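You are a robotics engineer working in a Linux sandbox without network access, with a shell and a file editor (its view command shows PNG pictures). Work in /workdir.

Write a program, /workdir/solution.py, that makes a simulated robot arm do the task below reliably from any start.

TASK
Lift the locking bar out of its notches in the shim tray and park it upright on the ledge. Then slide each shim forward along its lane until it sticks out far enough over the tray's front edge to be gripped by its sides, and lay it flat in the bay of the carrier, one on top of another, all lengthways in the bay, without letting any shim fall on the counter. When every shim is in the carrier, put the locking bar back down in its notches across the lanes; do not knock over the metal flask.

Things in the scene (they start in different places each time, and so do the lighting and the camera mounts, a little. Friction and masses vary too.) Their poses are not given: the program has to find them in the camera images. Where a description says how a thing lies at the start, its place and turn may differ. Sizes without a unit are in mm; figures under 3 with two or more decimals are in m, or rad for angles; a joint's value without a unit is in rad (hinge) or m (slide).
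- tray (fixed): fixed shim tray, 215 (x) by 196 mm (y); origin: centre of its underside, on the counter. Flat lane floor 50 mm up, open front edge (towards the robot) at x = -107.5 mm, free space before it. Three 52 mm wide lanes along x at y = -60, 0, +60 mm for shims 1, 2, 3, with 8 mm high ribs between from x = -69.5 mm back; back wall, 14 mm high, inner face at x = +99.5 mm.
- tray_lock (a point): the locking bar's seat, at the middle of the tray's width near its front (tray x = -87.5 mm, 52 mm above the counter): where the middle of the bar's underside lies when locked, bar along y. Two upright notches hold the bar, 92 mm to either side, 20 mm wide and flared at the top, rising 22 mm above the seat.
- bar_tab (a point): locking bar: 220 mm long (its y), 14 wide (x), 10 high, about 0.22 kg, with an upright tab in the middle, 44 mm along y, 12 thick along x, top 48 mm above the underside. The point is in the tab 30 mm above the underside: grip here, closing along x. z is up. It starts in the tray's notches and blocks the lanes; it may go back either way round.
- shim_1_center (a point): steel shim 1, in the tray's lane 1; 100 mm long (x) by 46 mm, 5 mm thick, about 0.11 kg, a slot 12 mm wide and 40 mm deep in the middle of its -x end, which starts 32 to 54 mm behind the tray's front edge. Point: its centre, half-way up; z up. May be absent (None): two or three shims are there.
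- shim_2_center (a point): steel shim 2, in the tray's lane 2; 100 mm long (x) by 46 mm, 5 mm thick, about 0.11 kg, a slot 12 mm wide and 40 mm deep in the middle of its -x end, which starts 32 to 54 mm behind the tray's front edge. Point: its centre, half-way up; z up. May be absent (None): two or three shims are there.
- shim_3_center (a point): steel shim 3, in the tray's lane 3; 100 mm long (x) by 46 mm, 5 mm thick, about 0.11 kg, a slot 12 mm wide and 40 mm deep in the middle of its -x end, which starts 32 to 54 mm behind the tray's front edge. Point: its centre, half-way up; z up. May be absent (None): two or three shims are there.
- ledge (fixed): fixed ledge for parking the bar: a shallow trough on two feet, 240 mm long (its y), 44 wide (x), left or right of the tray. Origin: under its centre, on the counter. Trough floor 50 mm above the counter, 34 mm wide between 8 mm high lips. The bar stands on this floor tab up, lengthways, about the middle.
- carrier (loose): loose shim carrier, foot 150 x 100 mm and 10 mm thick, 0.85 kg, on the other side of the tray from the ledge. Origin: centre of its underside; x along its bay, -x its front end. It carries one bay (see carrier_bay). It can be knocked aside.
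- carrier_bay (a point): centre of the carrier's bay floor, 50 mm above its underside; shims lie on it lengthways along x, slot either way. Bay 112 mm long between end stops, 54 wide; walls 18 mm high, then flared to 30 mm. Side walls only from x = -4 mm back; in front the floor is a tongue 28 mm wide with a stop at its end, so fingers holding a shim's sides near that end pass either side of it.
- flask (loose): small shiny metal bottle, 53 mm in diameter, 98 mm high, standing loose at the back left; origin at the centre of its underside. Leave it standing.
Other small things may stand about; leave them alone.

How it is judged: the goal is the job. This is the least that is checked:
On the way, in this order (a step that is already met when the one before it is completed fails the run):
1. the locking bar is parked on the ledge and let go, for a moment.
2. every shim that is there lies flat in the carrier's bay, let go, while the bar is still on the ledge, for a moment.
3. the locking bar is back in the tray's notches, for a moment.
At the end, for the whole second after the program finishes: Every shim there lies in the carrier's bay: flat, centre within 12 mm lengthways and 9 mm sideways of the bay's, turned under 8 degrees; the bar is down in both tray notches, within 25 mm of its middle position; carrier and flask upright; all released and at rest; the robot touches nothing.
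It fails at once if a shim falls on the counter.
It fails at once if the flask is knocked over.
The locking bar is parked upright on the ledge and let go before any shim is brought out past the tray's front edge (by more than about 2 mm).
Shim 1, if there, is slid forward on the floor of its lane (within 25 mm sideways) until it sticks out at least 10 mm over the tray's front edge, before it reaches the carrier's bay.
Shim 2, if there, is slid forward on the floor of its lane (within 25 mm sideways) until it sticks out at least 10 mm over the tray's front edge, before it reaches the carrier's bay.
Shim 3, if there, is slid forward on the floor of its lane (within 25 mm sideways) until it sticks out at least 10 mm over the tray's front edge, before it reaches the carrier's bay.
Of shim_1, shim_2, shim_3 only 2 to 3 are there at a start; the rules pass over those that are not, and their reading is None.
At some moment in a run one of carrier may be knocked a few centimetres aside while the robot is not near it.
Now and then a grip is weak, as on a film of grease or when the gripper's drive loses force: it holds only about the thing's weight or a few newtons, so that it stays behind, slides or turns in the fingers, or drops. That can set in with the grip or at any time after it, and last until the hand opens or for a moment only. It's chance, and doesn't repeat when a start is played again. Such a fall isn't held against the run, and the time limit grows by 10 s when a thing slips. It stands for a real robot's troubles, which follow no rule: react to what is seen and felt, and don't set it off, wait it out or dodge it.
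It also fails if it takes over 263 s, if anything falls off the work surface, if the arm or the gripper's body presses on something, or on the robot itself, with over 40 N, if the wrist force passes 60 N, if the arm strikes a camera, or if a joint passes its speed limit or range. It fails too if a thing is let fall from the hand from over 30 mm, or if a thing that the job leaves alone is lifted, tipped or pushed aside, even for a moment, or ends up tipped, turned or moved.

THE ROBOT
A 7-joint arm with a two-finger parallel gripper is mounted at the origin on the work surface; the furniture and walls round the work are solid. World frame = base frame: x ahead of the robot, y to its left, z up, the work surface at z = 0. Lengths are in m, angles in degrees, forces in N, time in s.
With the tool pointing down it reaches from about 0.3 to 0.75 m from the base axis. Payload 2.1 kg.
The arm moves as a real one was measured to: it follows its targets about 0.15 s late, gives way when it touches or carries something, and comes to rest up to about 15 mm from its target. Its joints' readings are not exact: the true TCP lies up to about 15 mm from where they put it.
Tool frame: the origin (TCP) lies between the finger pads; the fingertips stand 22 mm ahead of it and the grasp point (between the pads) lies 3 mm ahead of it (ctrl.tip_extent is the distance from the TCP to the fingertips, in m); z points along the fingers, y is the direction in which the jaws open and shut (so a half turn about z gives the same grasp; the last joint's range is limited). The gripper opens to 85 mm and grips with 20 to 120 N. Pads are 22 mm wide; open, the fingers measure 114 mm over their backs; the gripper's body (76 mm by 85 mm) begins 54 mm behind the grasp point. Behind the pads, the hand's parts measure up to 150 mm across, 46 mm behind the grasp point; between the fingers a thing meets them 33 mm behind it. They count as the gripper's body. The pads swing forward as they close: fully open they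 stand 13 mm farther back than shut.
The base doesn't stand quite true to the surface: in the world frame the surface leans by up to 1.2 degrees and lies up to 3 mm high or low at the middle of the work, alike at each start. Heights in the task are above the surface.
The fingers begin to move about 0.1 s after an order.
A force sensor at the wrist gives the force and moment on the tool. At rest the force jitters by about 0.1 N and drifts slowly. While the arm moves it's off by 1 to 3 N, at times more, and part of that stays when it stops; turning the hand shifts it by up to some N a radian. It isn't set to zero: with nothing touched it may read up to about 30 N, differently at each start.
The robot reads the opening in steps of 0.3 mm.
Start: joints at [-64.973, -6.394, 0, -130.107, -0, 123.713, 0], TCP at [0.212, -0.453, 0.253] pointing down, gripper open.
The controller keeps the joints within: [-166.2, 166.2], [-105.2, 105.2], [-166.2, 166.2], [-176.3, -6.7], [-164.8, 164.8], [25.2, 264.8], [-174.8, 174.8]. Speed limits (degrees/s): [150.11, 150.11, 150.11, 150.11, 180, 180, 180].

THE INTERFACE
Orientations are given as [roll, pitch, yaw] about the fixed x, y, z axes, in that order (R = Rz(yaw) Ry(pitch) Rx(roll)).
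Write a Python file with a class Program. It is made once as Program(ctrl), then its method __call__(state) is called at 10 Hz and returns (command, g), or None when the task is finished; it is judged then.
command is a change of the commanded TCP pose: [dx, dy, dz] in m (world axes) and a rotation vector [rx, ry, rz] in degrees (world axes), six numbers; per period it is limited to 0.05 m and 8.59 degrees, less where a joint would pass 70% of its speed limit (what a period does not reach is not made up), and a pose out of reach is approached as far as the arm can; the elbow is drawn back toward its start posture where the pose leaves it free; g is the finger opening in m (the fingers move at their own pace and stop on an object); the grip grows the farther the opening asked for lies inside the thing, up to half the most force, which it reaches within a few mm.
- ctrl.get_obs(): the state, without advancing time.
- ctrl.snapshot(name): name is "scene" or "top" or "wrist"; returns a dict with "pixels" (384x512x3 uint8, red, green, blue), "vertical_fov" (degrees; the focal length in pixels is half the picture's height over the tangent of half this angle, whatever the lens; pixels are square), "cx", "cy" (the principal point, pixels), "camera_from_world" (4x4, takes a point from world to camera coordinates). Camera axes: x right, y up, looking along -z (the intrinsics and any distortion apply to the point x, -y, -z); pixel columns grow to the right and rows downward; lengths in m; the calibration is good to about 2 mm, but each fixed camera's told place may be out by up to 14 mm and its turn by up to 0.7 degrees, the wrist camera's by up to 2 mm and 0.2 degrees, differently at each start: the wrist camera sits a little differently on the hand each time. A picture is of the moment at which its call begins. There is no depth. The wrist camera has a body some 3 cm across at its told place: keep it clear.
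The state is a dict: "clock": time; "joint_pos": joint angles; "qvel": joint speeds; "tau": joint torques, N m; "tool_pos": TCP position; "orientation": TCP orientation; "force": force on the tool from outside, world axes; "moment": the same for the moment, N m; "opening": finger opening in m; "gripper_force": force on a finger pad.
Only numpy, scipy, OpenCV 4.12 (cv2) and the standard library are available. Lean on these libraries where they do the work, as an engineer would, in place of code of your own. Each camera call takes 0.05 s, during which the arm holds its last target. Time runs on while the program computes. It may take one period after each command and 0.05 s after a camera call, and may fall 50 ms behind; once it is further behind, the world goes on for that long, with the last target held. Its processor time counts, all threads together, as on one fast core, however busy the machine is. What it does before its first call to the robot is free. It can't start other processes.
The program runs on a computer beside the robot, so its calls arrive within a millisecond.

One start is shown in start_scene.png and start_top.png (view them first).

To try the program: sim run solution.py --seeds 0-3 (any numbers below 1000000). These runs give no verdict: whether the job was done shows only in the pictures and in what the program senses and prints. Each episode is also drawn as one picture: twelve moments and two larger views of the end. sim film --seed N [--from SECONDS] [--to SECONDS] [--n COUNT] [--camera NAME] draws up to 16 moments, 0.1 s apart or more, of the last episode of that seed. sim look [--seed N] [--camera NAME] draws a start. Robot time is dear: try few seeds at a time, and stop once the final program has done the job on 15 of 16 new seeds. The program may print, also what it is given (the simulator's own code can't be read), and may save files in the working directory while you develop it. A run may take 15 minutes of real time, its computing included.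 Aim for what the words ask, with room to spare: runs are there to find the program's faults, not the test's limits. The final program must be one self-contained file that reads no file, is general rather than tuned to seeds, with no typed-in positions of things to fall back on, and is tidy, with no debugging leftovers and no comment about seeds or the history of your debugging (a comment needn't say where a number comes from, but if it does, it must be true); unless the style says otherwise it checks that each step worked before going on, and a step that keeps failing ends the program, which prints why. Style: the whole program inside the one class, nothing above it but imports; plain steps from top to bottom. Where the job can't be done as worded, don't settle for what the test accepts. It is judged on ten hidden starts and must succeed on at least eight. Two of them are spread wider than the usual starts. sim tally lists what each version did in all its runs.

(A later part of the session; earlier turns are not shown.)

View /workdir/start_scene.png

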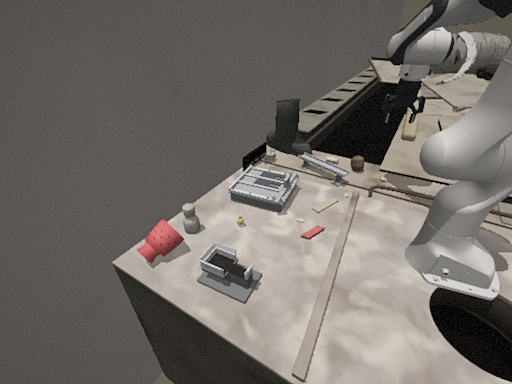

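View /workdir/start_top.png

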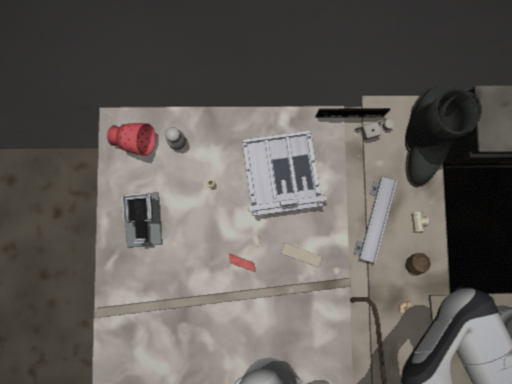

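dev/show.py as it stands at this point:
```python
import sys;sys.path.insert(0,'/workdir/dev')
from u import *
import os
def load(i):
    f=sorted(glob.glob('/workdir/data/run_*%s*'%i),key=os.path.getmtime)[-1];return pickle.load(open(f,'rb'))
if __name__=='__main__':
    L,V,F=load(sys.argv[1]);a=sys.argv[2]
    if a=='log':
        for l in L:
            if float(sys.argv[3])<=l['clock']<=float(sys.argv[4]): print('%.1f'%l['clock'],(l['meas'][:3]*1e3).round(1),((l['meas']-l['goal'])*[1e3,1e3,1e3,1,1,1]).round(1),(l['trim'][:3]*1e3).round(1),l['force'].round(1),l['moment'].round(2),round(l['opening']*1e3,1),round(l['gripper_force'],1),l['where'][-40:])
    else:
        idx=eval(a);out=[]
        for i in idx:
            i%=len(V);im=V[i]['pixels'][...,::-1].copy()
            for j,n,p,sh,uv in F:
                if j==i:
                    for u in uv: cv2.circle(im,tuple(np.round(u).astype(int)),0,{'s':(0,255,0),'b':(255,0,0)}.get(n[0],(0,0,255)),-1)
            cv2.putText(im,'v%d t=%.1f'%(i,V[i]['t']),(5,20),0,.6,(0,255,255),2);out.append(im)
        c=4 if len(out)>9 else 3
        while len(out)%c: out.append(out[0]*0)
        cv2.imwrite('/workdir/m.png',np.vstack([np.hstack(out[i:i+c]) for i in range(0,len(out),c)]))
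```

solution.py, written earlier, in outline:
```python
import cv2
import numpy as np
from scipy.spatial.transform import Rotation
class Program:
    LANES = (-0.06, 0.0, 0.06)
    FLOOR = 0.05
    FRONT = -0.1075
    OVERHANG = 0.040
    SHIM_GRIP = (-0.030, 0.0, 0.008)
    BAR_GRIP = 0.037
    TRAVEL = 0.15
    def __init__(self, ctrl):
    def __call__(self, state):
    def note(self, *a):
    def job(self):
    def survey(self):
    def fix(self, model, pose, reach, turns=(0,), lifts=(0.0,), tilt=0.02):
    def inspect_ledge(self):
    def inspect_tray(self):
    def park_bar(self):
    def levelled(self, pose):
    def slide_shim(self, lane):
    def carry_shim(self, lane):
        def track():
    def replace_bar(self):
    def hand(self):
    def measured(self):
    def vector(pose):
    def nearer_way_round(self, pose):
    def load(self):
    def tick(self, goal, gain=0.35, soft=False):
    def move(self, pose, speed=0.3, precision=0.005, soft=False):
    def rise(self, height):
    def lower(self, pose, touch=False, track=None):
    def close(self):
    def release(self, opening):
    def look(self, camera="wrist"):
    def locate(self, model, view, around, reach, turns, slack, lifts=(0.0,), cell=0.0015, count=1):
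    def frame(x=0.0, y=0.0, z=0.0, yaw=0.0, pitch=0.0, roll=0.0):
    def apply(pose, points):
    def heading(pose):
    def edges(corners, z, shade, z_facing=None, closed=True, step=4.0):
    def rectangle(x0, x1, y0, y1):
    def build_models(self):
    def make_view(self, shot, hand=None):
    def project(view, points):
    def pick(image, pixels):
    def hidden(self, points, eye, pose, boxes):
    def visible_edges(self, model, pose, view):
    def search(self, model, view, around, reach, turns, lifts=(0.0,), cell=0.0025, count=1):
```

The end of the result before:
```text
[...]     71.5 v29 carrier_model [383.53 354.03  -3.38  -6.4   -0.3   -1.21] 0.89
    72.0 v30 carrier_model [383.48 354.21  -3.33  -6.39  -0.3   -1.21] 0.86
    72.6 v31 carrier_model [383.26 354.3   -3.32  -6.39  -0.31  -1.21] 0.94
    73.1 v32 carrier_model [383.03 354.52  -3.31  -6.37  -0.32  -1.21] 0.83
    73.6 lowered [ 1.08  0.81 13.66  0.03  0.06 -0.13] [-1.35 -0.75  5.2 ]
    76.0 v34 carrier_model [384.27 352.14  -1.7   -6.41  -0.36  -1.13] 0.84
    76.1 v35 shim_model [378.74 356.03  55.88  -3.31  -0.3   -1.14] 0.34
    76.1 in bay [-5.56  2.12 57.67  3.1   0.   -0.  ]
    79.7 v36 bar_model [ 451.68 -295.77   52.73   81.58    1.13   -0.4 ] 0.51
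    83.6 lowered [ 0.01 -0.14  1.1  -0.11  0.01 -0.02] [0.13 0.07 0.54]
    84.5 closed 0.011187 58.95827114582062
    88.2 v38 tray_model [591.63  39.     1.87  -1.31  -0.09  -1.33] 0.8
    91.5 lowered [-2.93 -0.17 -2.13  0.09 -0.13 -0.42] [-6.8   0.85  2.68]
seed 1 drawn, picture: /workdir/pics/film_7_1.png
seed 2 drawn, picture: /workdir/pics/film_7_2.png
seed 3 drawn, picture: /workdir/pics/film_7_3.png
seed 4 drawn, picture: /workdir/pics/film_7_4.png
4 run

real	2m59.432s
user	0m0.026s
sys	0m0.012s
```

```bash
cd /workdir; python3 dev/show.py 17796340395 "[2,3,4,12,13,19,21,31,32,33,35,36,37,38,39,-2]"; cp m.png m1.png;  python3 dev/show.py 17796631447 "[0,12,19,21,25,26,31,33,38,45,47,50]"; cp m.png m2.png;python3 dev/show.py 17796341087 "[18,19,21,25,32,33,35,38,39]"
```

View /workdir/m1.png

View /workdir/m2.png

View /workdir/m.png

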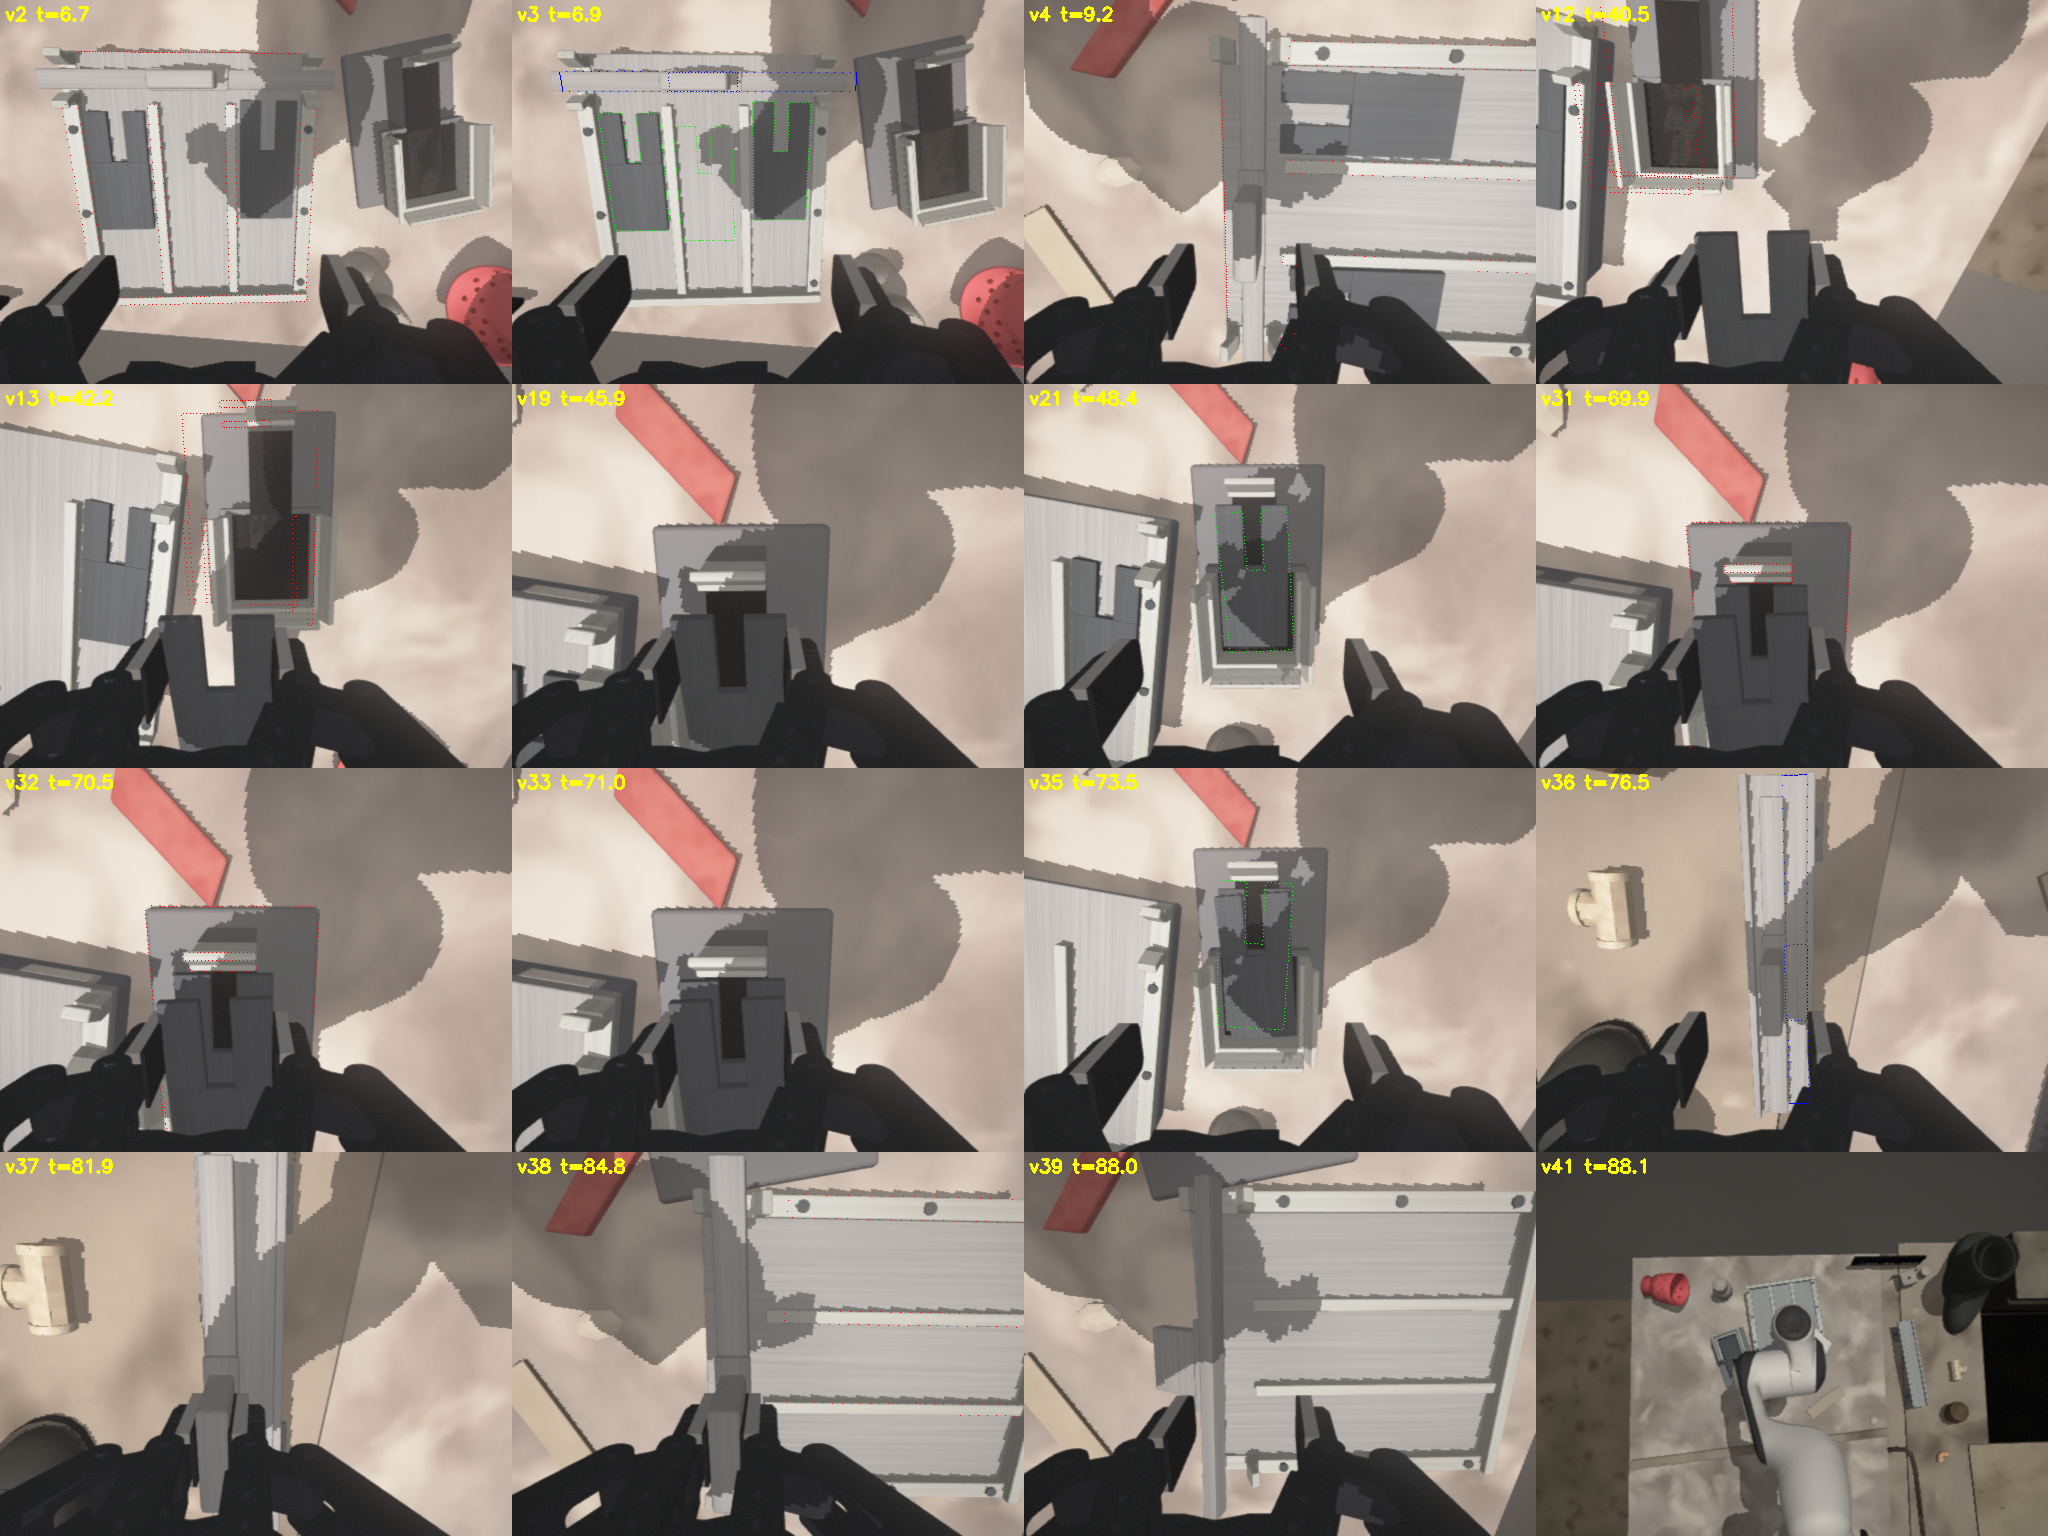

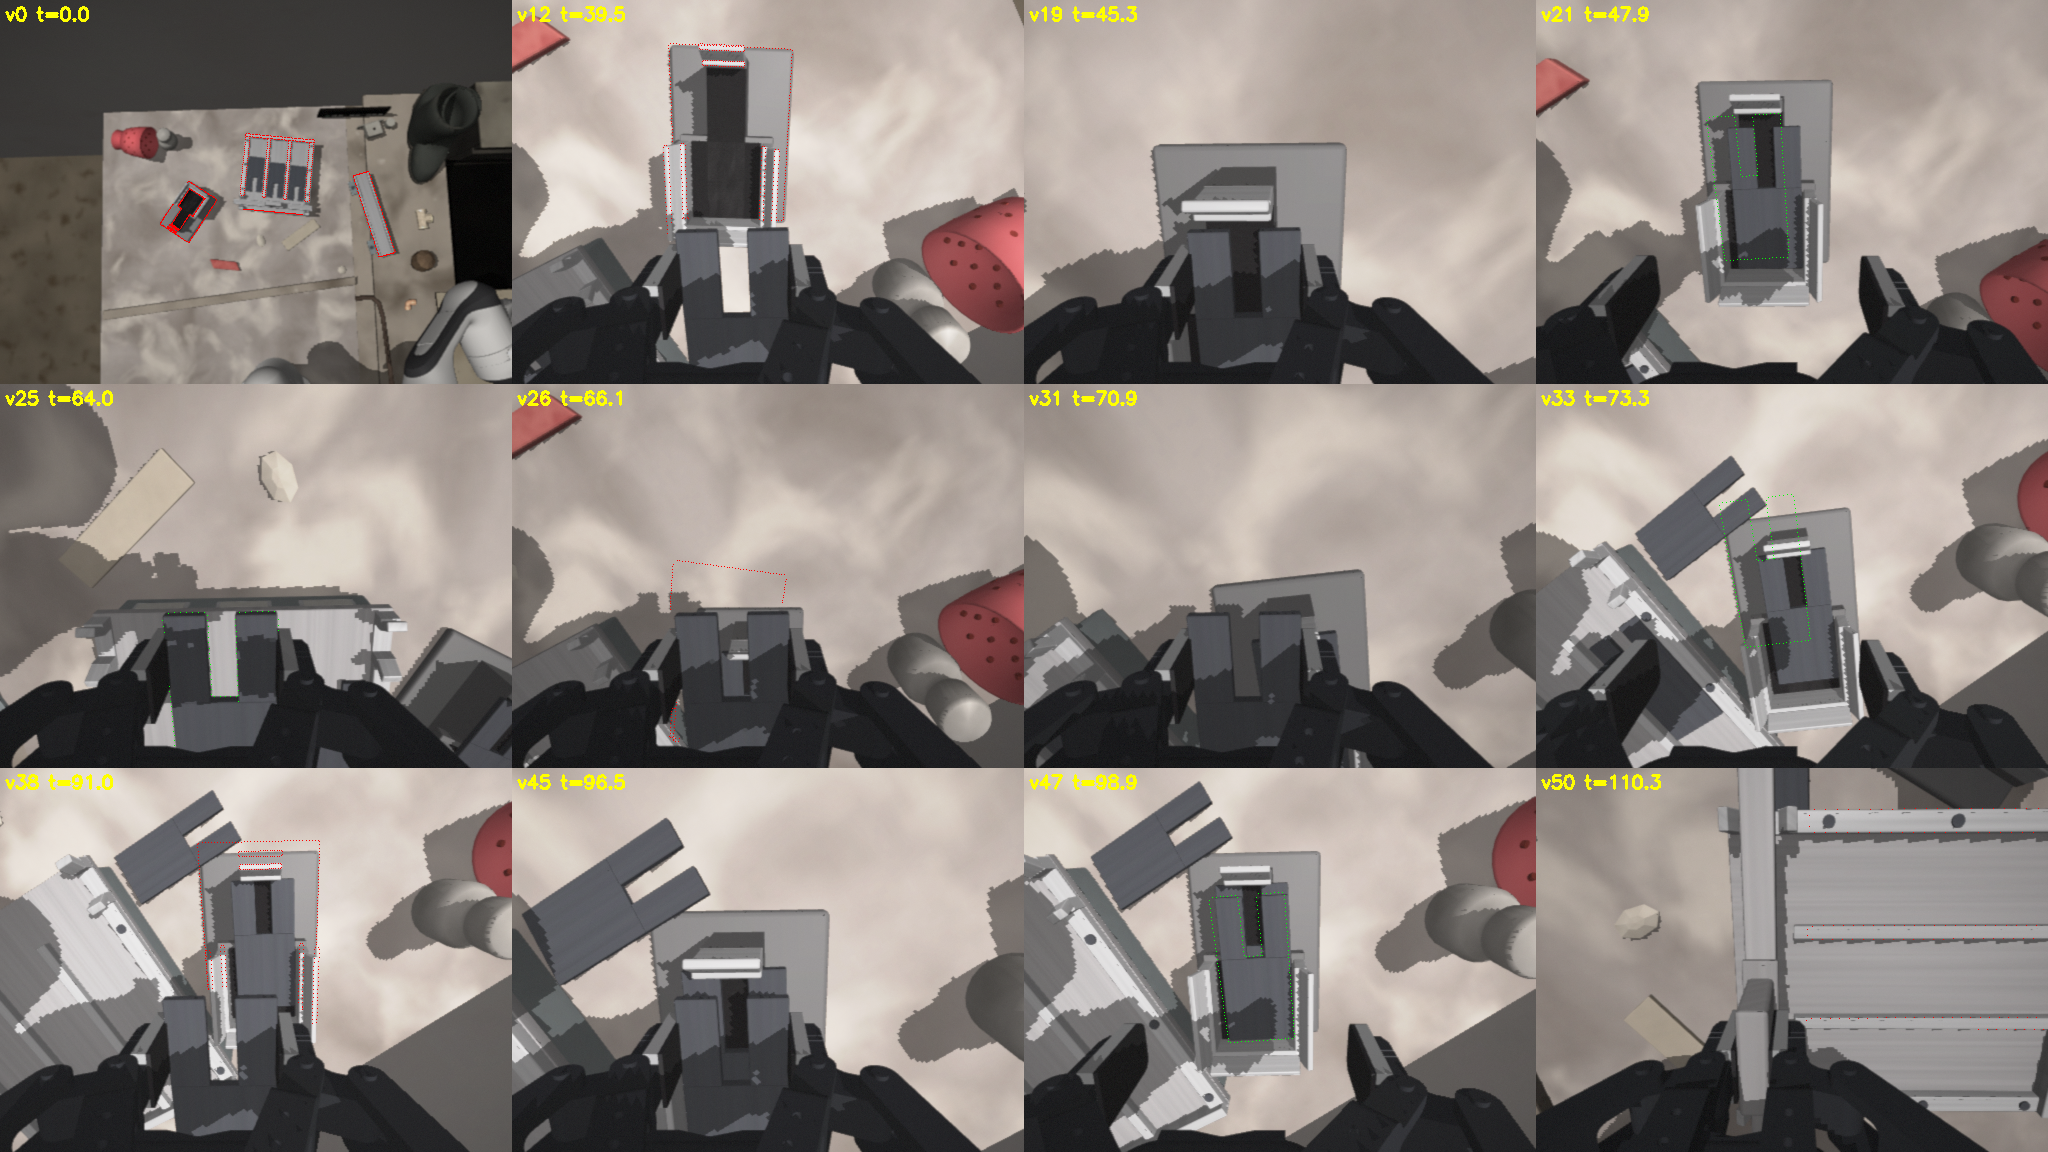

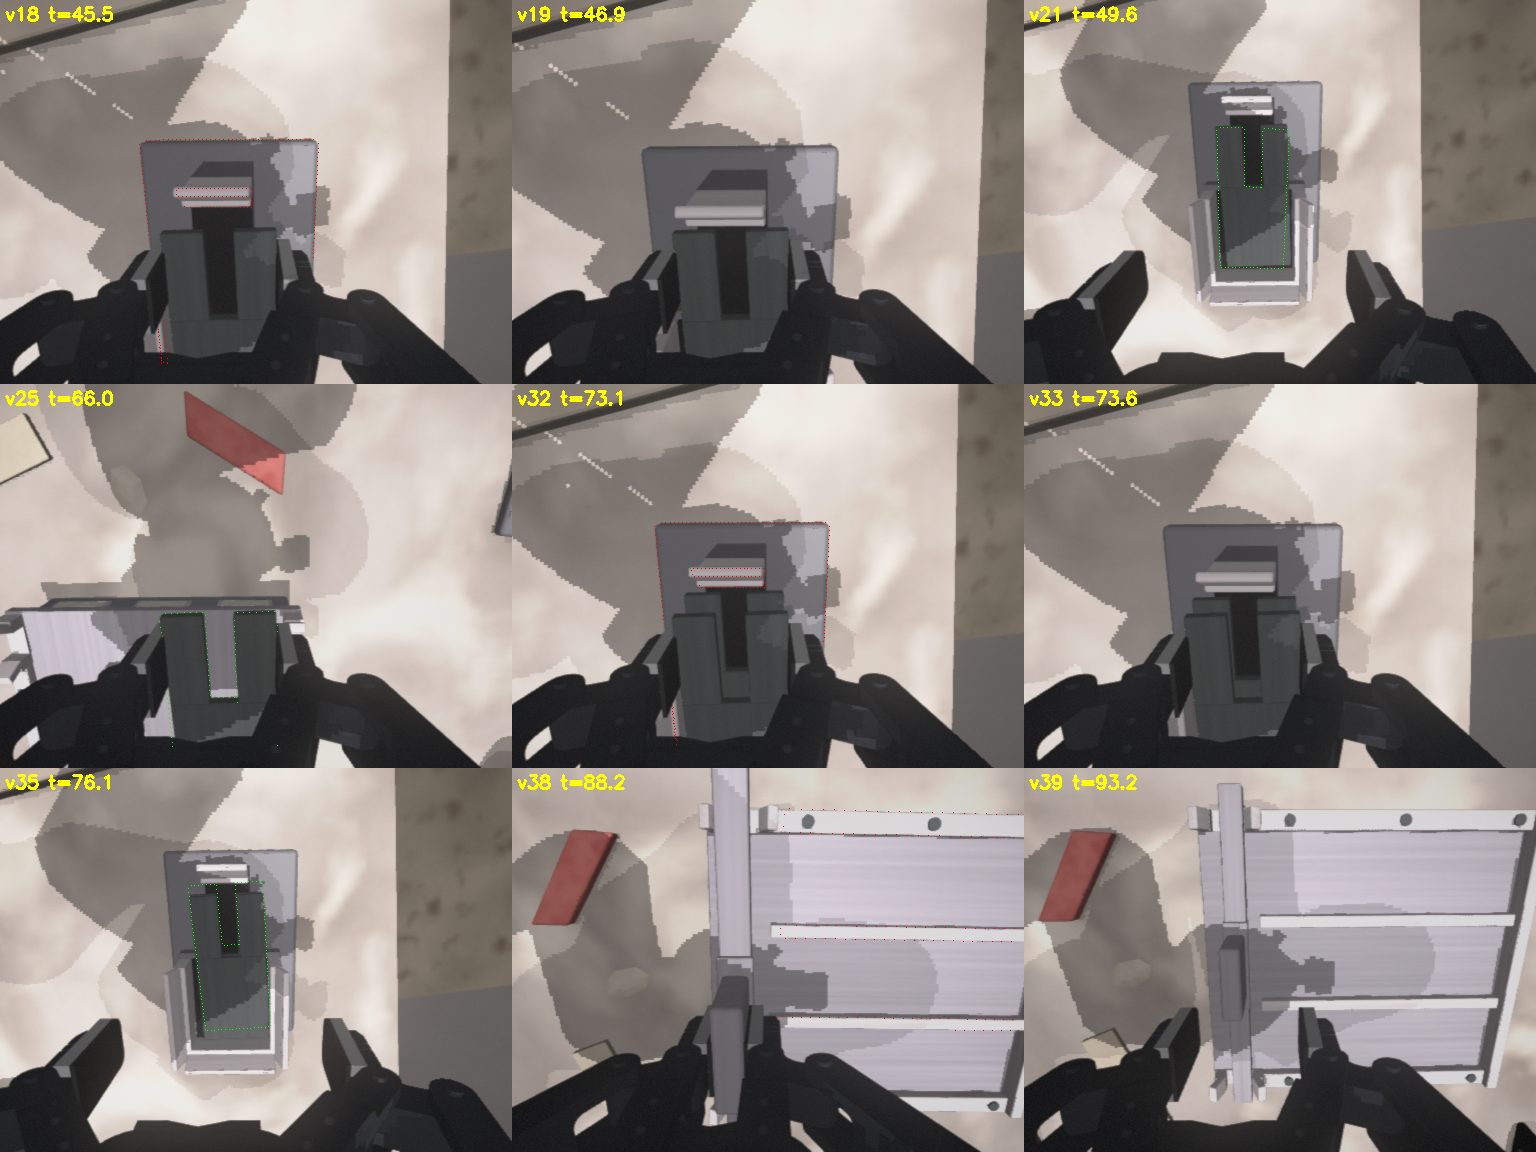

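```bash
cd /workdir; python3 dev/show.py 17796341087 log 72.6 74.2;python3 dev/show.py 17796341087 log 46.3 47.2; python3 dev/show.py 17796388225 log 74.2 75.2; python3 dev/show.py 17796340395 log 70.4 71.3; python3 dev/show.py 17796340395 log 80.2 81.8; cd dev; cat > g2.py <<'E'
import sys;sys.path.insert(0,'/workdir')
from show import *
from solution import Program
P=Program.__new__(Program);P.build_models()
def rect(v,p,z,xs,ys,k=5):
    X,Y=np.meshgrid(np.arange(xs[0]*k,xs[1]*k)/k/1e3,np.arange(ys[0]*k,ys[1]*k)/k/1e3)
    uv=P.project(v,P.apply(p,np.stack([X,Y,X*0+z],-1))).astype(np.float32)
    im=cv2.remap(v['pixels'][...,::-1].copy(),uv[...,0],uv[...,1],cv2.INTER_CUBIC)
    im=(255*(im/255.)**.7).astype(np.uint8)
    for t in range(-150,151,10):
        c=(0,200,0) if t else (0,0,255)
        cv2.line(im,((t-xs[0])*k,0),((t-xs[0])*k,2000),c,1);cv2.line(im,(0,(t-ys[0])*k),(2000,(t-ys[0])*k),c,1)
    return im
if __name__=='__main__':
  rows=[]
  for id,a,b in(('17796341087',20,34),('17796388225',20,34)):
    L,V,F=load(id)
    rows.append(np.hstack([rect(V[i],[f for f in F if f[0]==i][0][2],z,(-80,80),(-45,45)) for i,z in((a,.055),(b,.06))]))
  L,V,F=load('17796341087');p=[f for f in F if f[0]==4][0][2]
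  rows.append(np.hstack([rect(V[4],p,z,(-120,40),(60,120)) for z in(.058,.074)]))
  p=[f for f in F if f[0]==2][0][2]
  rows.append(np.hstack([rect(V[2],p,z,(-120,40),(60,120)) for z in(.058,.074)]))
  rows.append(np.hstack([rect(V[2],p,.058,(-40,120),ys) for ys in((60,120),(-120,-60))]))
  cv2.imwrite('../m.png',np.vstack(rows))
E
python3 g2.py
```

View /workdir/m.png

```text
72.7 [354.1 359.6  90.4] [ 0.8  0.5  5.9 -0.1  0.1 -0.1] [6.1 4.1 1.2] [-4.6 -1.2 -2.5] [ 0.04  0.17 -0.01] 44.4 60.8 carry_shim/lower/tick
72.8 [354.2 359.8  88.7] [ 0.9  0.7  6.4 -0.1  0.1 -0.1] [5.9 3.9 1.2] [-4.6 -0.5 -2.4] [ 0.04  0.17 -0.02] 44.4 60.8 carry_shim/lower/tick
72.9 [354.1 359.9  87. ] [ 0.9  0.8  6.9 -0.   0.1 -0.1] [5.6 3.6 1.2] [-4.4 -1.  -2.8] [ 0.03  0.17 -0.01] 44.4 60.8 carry_shim/lower/tick
73.0 [354.1 359.9  85.1] [ 0.9  0.9  7.2 -0.   0.1 -0.1] [5.3 3.3 1.2] [-4.3 -1.4 -2.5] [ 0.04  0.18 -0.02] 44.4 60.8 carry_shim/lower/tick
73.1 [354.2 360.   82.9] [ 1.1  0.7  7.2 -0.   0.1 -0.1] [4.9 2.9 1.2] [-4.5 -0.7 -2.6] [ 0.05  0.18 -0.02] 44.4 60.8 carry_shim/lower/tick
73.3 [354.2 360.   79.5] [ 1.2  0.7  5.8 -0.   0.1 -0.1] [4.6 2.6 1.2] [-4.5 -0.7 -3. ] [ 0.06  0.18 -0.03] 44.4 60.8 carry_shim/lower/tick
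73.4 [354.2 360.1  77.9] [ 1.2  0.8  5.9 -0.   0.1 -0.1] [4.2 2.3 1.2] [-4.5 -0.8 -2.7] [ 0.04  0.19 -0.02] 44.4 60.8 carry_shim/lower/tick
73.5 [354.1 360.2  76.3] [ 1.1  1.   5.9  0.   0.1 -0.1] [3.8 1.9 1.2] [-4.8 -0.9 -2.5] [-0.02  0.17 -0.04] 44.4 60.9 carry_shim/lower/tick
73.6 [354.1 360.1  75.7] [ 1.1  0.8  0.   0.   0.1 -0.1] [ 3.8  1.9 -4.1] [-6.  -1.7  2.7] [-0.35  0.59 -0.05] 44.4 63.3 carry_shim/release
73.7 [354.  360.1  75.6] [ 1.   0.8 -0.   0.1  0.  -0.1] [ 3.8  1.9 -4.1] [-5.5 -1.8  2.3] [-0.36  0.47 -0.04] 44.4 63.3 carry_shim/release
73.8 [354.3 360.4  74.8] [ 1.3  1.2 -0.8  0.1 -0.1 -0. ] [ 3.8  1.9 -4.1] [-5.  -1.1 -1.2] [ 0.03  0.15 -0.01] 57.6 0.0 carry_shim/release
73.9 [354.4 360.5  73.3] [ 1.4  1.2 -2.4  0.1 -0.1 -0. ] [ 3.8  1.9 -4.1] [-5.2 -0.6 -1.5] [ 0.04  0.15 -0.02] 64.1 0.0 carry_shim/release
74.0 [354.5 360.4  72.4] [ 1.5  1.2 -3.3  0.1 -0.1 -0. ] [ 3.8  1.9 -4.1] [-5.1 -0.7 -1.7] [ 0.04  0.16 -0.03] 64.1 0.0 carry_shim/release
74.1 [354.6 360.5  72.3] [ 1.6  1.2 -3.3  0.1 -0.1 -0. ] [ 3.8  1.9 -4.1] [-4.8 -0.8 -1.5] [ 0.05  0.15 -0.01] 64.1 0.0 carry_shim/release
46.3 [353.3 359.6  63.4] [ 0.4  0.4  3.7 -0.2  0.  -0. ] [2.6 0.4 1.2] [-5.  -1.  -2.6] [ 0.05  0.18 -0.03] 44.4 60.9 carry_shim/lower/tick
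46.4 [353.  359.3  62.4] [ 0.1  0.1  3.7 -0.1 -0.  -0. ] [2.6 0.3 1.2] [-4.8 -1.  -3.1] [ 0.05  0.18 -0.03] 44.4 60.9 carry_shim/lower/tick
46.5 [352.8 359.1  61.6] [-0.1 -0.1  3.9 -0.1 -0.  -0. ] [2.6 0.4 1.2] [-4.9 -0.7 -2.8] [ 0.04  0.19 -0.02] 44.4 60.9 carry_shim/lower/tick
46.6 [352.7 359.   60.8] [-0.2 -0.2  4.  -0.1 -0.1  0. ] [2.7 0.5 1.2] [-4.8 -0.7 -2.6] [ 0.05  0.19 -0.01] 44.4 60.9 carry_shim/lower/tick
46.7 [352.7 358.9  59.8] [-0.3 -0.3  4.1 -0.1 -0.1  0. ] [2.8 0.6 1.2] [-4.9 -0.6 -2.6] [ 0.05  0.18 -0.02] 44.4 60.9 carry_shim/lower/tick
46.8 [352.7 358.9  58.9] [-0.3 -0.3  4.1 -0.1 -0.1  0. ] [2.9 0.7 1.2] [-4.8 -0.7 -2. ] [ 0.02  0.22 -0.03] 44.4 61.0 carry_shim/lower/tick
46.9 [352.7 359.   58.6] [-0.2 -0.3  0.  -0.1 -0.1  0. ] [ 2.9  0.7 -2.7] [-6.  -1.9  0.8] [-0.22  0.44 -0.03] 44.4 61.2 carry_shim/release
47.1 [352.7 359.   58.6] [-0.2 -0.3 -0.  -0.1 -0.1  0. ] [ 2.9  0.7 -2.7] [-6.1 -1.9  1.5] [-0.2   0.49 -0.03] 44.4 61.2 carry_shim/release
47.2 [353.  359.   58.1] [ 0.  -0.2 -0.5 -0.1 -0.2  0. ] [ 2.9  0.7 -2.7] [-5.  -1.3 -1.4] [ 0.04  0.15 -0.01] 57.6 0.0 carry_shim/release
74.3 [339.6 366.8  85.6] [ 0.9  0.6  7.2  0.   0.1 -0.1] [5.1 3.1 1.2] [ 2.6  0.  -0.7] [0.06 0.03 0.  ] 44.1 61.0 carry_shim/lower/tick
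74.4 [339.7 366.8  82.4] [ 1.   0.6  5.9  0.   0.1 -0.1] [4.7 2.8 1.2] [ 1.5  0.2 -0.7] [0.05 0.03 0.  ] 44.1 61.0 carry_shim/lower/tick
74.5 [339.7 366.9  80.7] [ 1.   0.8  6.1  0.   0.1 -0.1] [4.4 2.5 1.2] [ 1.8 -0.  -0.8] [ 0.04  0.03 -0.  ] 44.1 61.0 carry_shim/lower/tick
74.6 [339.6 367.1  79.1] [ 1.   0.9  6.1  0.1  0.1 -0.1] [4.  2.2 1.2] [ 2.1 -0.2 -0.9] [0.05 0.04 0.01] 44.1 61.0 carry_shim/lower/tick
74.7 [339.6 367.2  77.3] [ 1.   1.   5.7  0.1  0.1 -0.1] [3.7 1.8 1.2] [ 1.9 -0.2 -0.6] [0.05 0.04 0.  ] 44.1 61.0 carry_shim/lower/tick
74.8 [339.7 367.   75.7] [ 1.1  0.9  0.   0.1  0.1 -0.1] [ 3.7  1.8 -2.9] [ 0.5 -1.2  3.3] [-0.4   0.23 -0.01] 44.1 63.2 carry_shim/release
75.0 [339.7 367.   75.7] [ 1.1  0.8 -0.1  0.1  0.1 -0.1] [ 3.7  1.8 -2.9] [ 0.6 -1.   3.7] [-0.34  0.33 -0.03] 44.1 63.3 carry_shim/release
75.1 [339.9 367.4  75.3] [ 1.3  1.2 -0.5  0.1 -0.  -0.1] [ 3.7  1.8 -2.9] [1.7 0.  0.3] [ 0.04  0.01 -0.  ] 57.3 0.0 carry_shim/release
75.2 [340.1 367.5  74.5] [ 1.5  1.3 -1.3  0.1 -0.1 -0. ] [ 3.7  1.8 -2.9] [1.9 0.2 0.1] [ 0.05  0.01 -0.  ] 64.1 0.0 carry_shim/release
70.5 [476.9 178.5  86.2] [1.3 0.1 7.2 0.3 0.1 0. ] [5.9 0.6 1.3] [ 1.2 -2.4 -2.8] [ 0.01  0.09 -0.05] 44.4 60.7 carry_shim/lower/tick
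70.6 [477.  178.4  83. ] [ 1.4 -0.   5.9  0.4  0.1  0. ] [5.4 0.5 1.3] [ 1.2 -2.9 -3.1] [-0.01  0.1  -0.04] 44.4 60.7 carry_shim/lower/tick
70.7 [477.1 178.5  81.3] [1.4 0.1 6.  0.4 0.1 0. ] [5.  0.5 1.3] [ 1.  -2.8 -3.3] [ 0.    0.11 -0.05] 44.4 60.7 carry_shim/lower/tick
70.8 [477.1 178.7  79.7] [1.5 0.3 6.  0.4 0.1 0. ] [4.5 0.3 1.3] [ 1.4 -2.5 -2.7] [ 0.01  0.09 -0.05] 44.4 60.7 carry_shim/lower/tick
70.9 [477.1 178.9  77.9] [ 1.5  0.4  5.7  0.3  0.1 -0. ] [3.9 0.2 1.3] [ 0.9 -2.8 -3.1] [ 0.    0.1  -0.05] 44.4 60.7 carry_shim/lower/tick
71.0 [477.  179.1  77.1] [ 1.4  0.7  0.   0.2  0.1 -0. ] [ 3.9  0.2 -3.7] [-0.1 -3.9  1. ] [-0.26  0.48 -0.01] 44.4 63.0 carry_shim/release
71.2 [477.  179.1  77.1] [ 1.3  0.7 -0.1  0.1  0.1 -0. ] [ 3.9  0.2 -3.7] [-0.4 -3.5  2.1] [-0.04  0.56 -0.02] 44.4 63.5 carry_shim/release
71.2 [477.2 178.9  76.3] [ 1.6  0.4 -0.8  0.  -0.  -0.1] [ 3.9  0.2 -3.7] [ 0.9 -3.  -2.1] [ 0.01  0.07 -0.05] 57.3 0.0 carry_shim/release
80.2 [ 465.  -314.6   95. ] [ 0.1 -0.   3.9 -0.  -0.   0. ] [ 2.9 -2.7  0.2] [ 1.4 -2.8 -1.9] [ 0.    0.09 -0.04] 45.1 0.0 replace_bar/lower/tick
80.3 [ 465.  -314.5   94. ] [ 0.1 -0.   0.  -0.  -0.   0. ] [ 2.9 -2.7 -2.7] [ 1.2 -2.9 -1.7] [ 0.02  0.09 -0.04] 45.1 0.0 replace_bar/close
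80.4 [ 465.  -314.6   93. ] [ 0.1 -0.1 -1.   0.   0.   0. ] [ 2.9 -2.7 -2.7] [ 1.3 -3.1 -2.1] [ 0.01  0.09 -0.05] 45.1 0.0 replace_bar/close
80.5 [ 465.1 -314.6   92.3] [ 0.1 -0.1 -1.7  0.   0.   0. ] [ 2.9 -2.7 -2.7] [ 1.4 -2.9 -2. ] [ 0.02  0.09 -0.04] 31.9 0.0 replace_bar/close
80.6 [ 465.1 -314.6   92.1] [ 0.1 -0.1 -1.9  0.   0.  -0. ] [ 2.9 -2.7 -2.7] [ 1.3 -3.  -1.9] [ 0.03  0.09 -0.04] 16.6 0.0 replace_bar/close
80.7 [ 465.3 -314.8   92.2] [ 0.3 -0.3 -1.8  0.  -0.  -0. ] [ 2.9 -2.7 -2.7] [-1.6 -1.4  6.4] [ 0.44  0.67 -0.05] 11.2 60.1 replace_bar/close
80.8 [ 465.3 -314.8   92.2] [ 0.3 -0.3 -1.8  0.  -0.  -0. ] [ 2.9 -2.7 -2.7] [ 0.8 -2.9 -1. ] [ 0.04  0.19 -0.05] 11.2 59.0 replace_bar/close
80.9 [ 465.3 -314.8   92.1] [ 0.3 -0.3 -1.8  0.  -0.  -0. ] [ 2.9 -2.7 -2.7] [ 0.3 -2.4  0.5] [ 0.12  0.27 -0.06] 11.2 59.0 replace_bar/close
81.0 [ 465.3 -314.8   92.1] [ 0.3 -0.3 -1.8  0.  -0.  -0. ] [ 2.9 -2.7 -2.7] [ 0.1 -2.4  1.5] [ 0.17  0.33 -0.04] 11.2 59.1 replace_bar/close
81.1 [ 465.3 -314.8   92.1] [ 0.3 -0.3 -1.9  0.  -0.  -0. ] [ 2.9 -2.7 -2.7] [ 0.6 -2.8 -0.3] [ 0.07  0.19 -0.05] 11.5 42.3 replace_bar/close
81.2 [ 465.3 -314.8   92.1] [ 0.3 -0.3 -4.4  0.  -0.  -0. ] [ 2.4 -2.3 -2.3] [ 0.4 -2.7  0.7] [ 0.11  0.24 -0.05] 11.5 41.9 replace_bar/rise/move/tick
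81.3 [ 465.3 -314.8   92.1] [  0.3  -0.3 -11.    0.   -0.   -0. ] [ 2.1 -2.  -1.9] [ 0.3 -2.7  1.4] [ 0.11  0.31 -0.04] 11.5 41.9 replace_bar/rise/move/tick
81.4 [ 465.4 -314.9   92.2] [  0.4  -0.4 -19.9   0.   -0.   -0. ] [ 1.8 -1.7 -1.7] [ 0.7 -2.7 -1.8] [ 0.05  0.23 -0.04] 11.5 41.8 replace_bar/rise/move/tick
81.5 [ 466.  -315.1   92.7] [  1.   -0.6 -29.2   0.   -0.1  -0.1] [ 1.5 -1.4 -1.4] [ 0.9 -2.7 -4.9] [ 0.04  0.15 -0.05] 11.5 41.5 replace_bar/rise/move/tick
81.6 [ 468.4 -316.5   96.9] [  3.5  -2.  -34.    0.   -0.5  -0.3] [ 1.3 -1.2 -1.2] [ 0.9 -2.3 -4.6] [ 0.03  0.15 -0.04] 11.5 41.4 replace_bar/rise/move/tick
81.7 [ 471.6 -318.2  105.7] [  6.7  -3.7 -31.7   0.   -1.1  -0.8] [ 1.1 -1.  -1. ] [ 1.1 -2.8 -3.9] [ 0.01  0.09 -0.05] 11.5 41.4 replace_bar/rise/move/tick
81.8 [ 472.5 -318.5  116.8] [  7.6  -4.  -23.2   0.   -1.4  -0.9] [ 0.9 -0.9 -0.9] [ 2.5 -2.9 -3.7] [ 0.02  0.12 -0.05] 11.5 41.4 replace_bar/rise/move/tick
```

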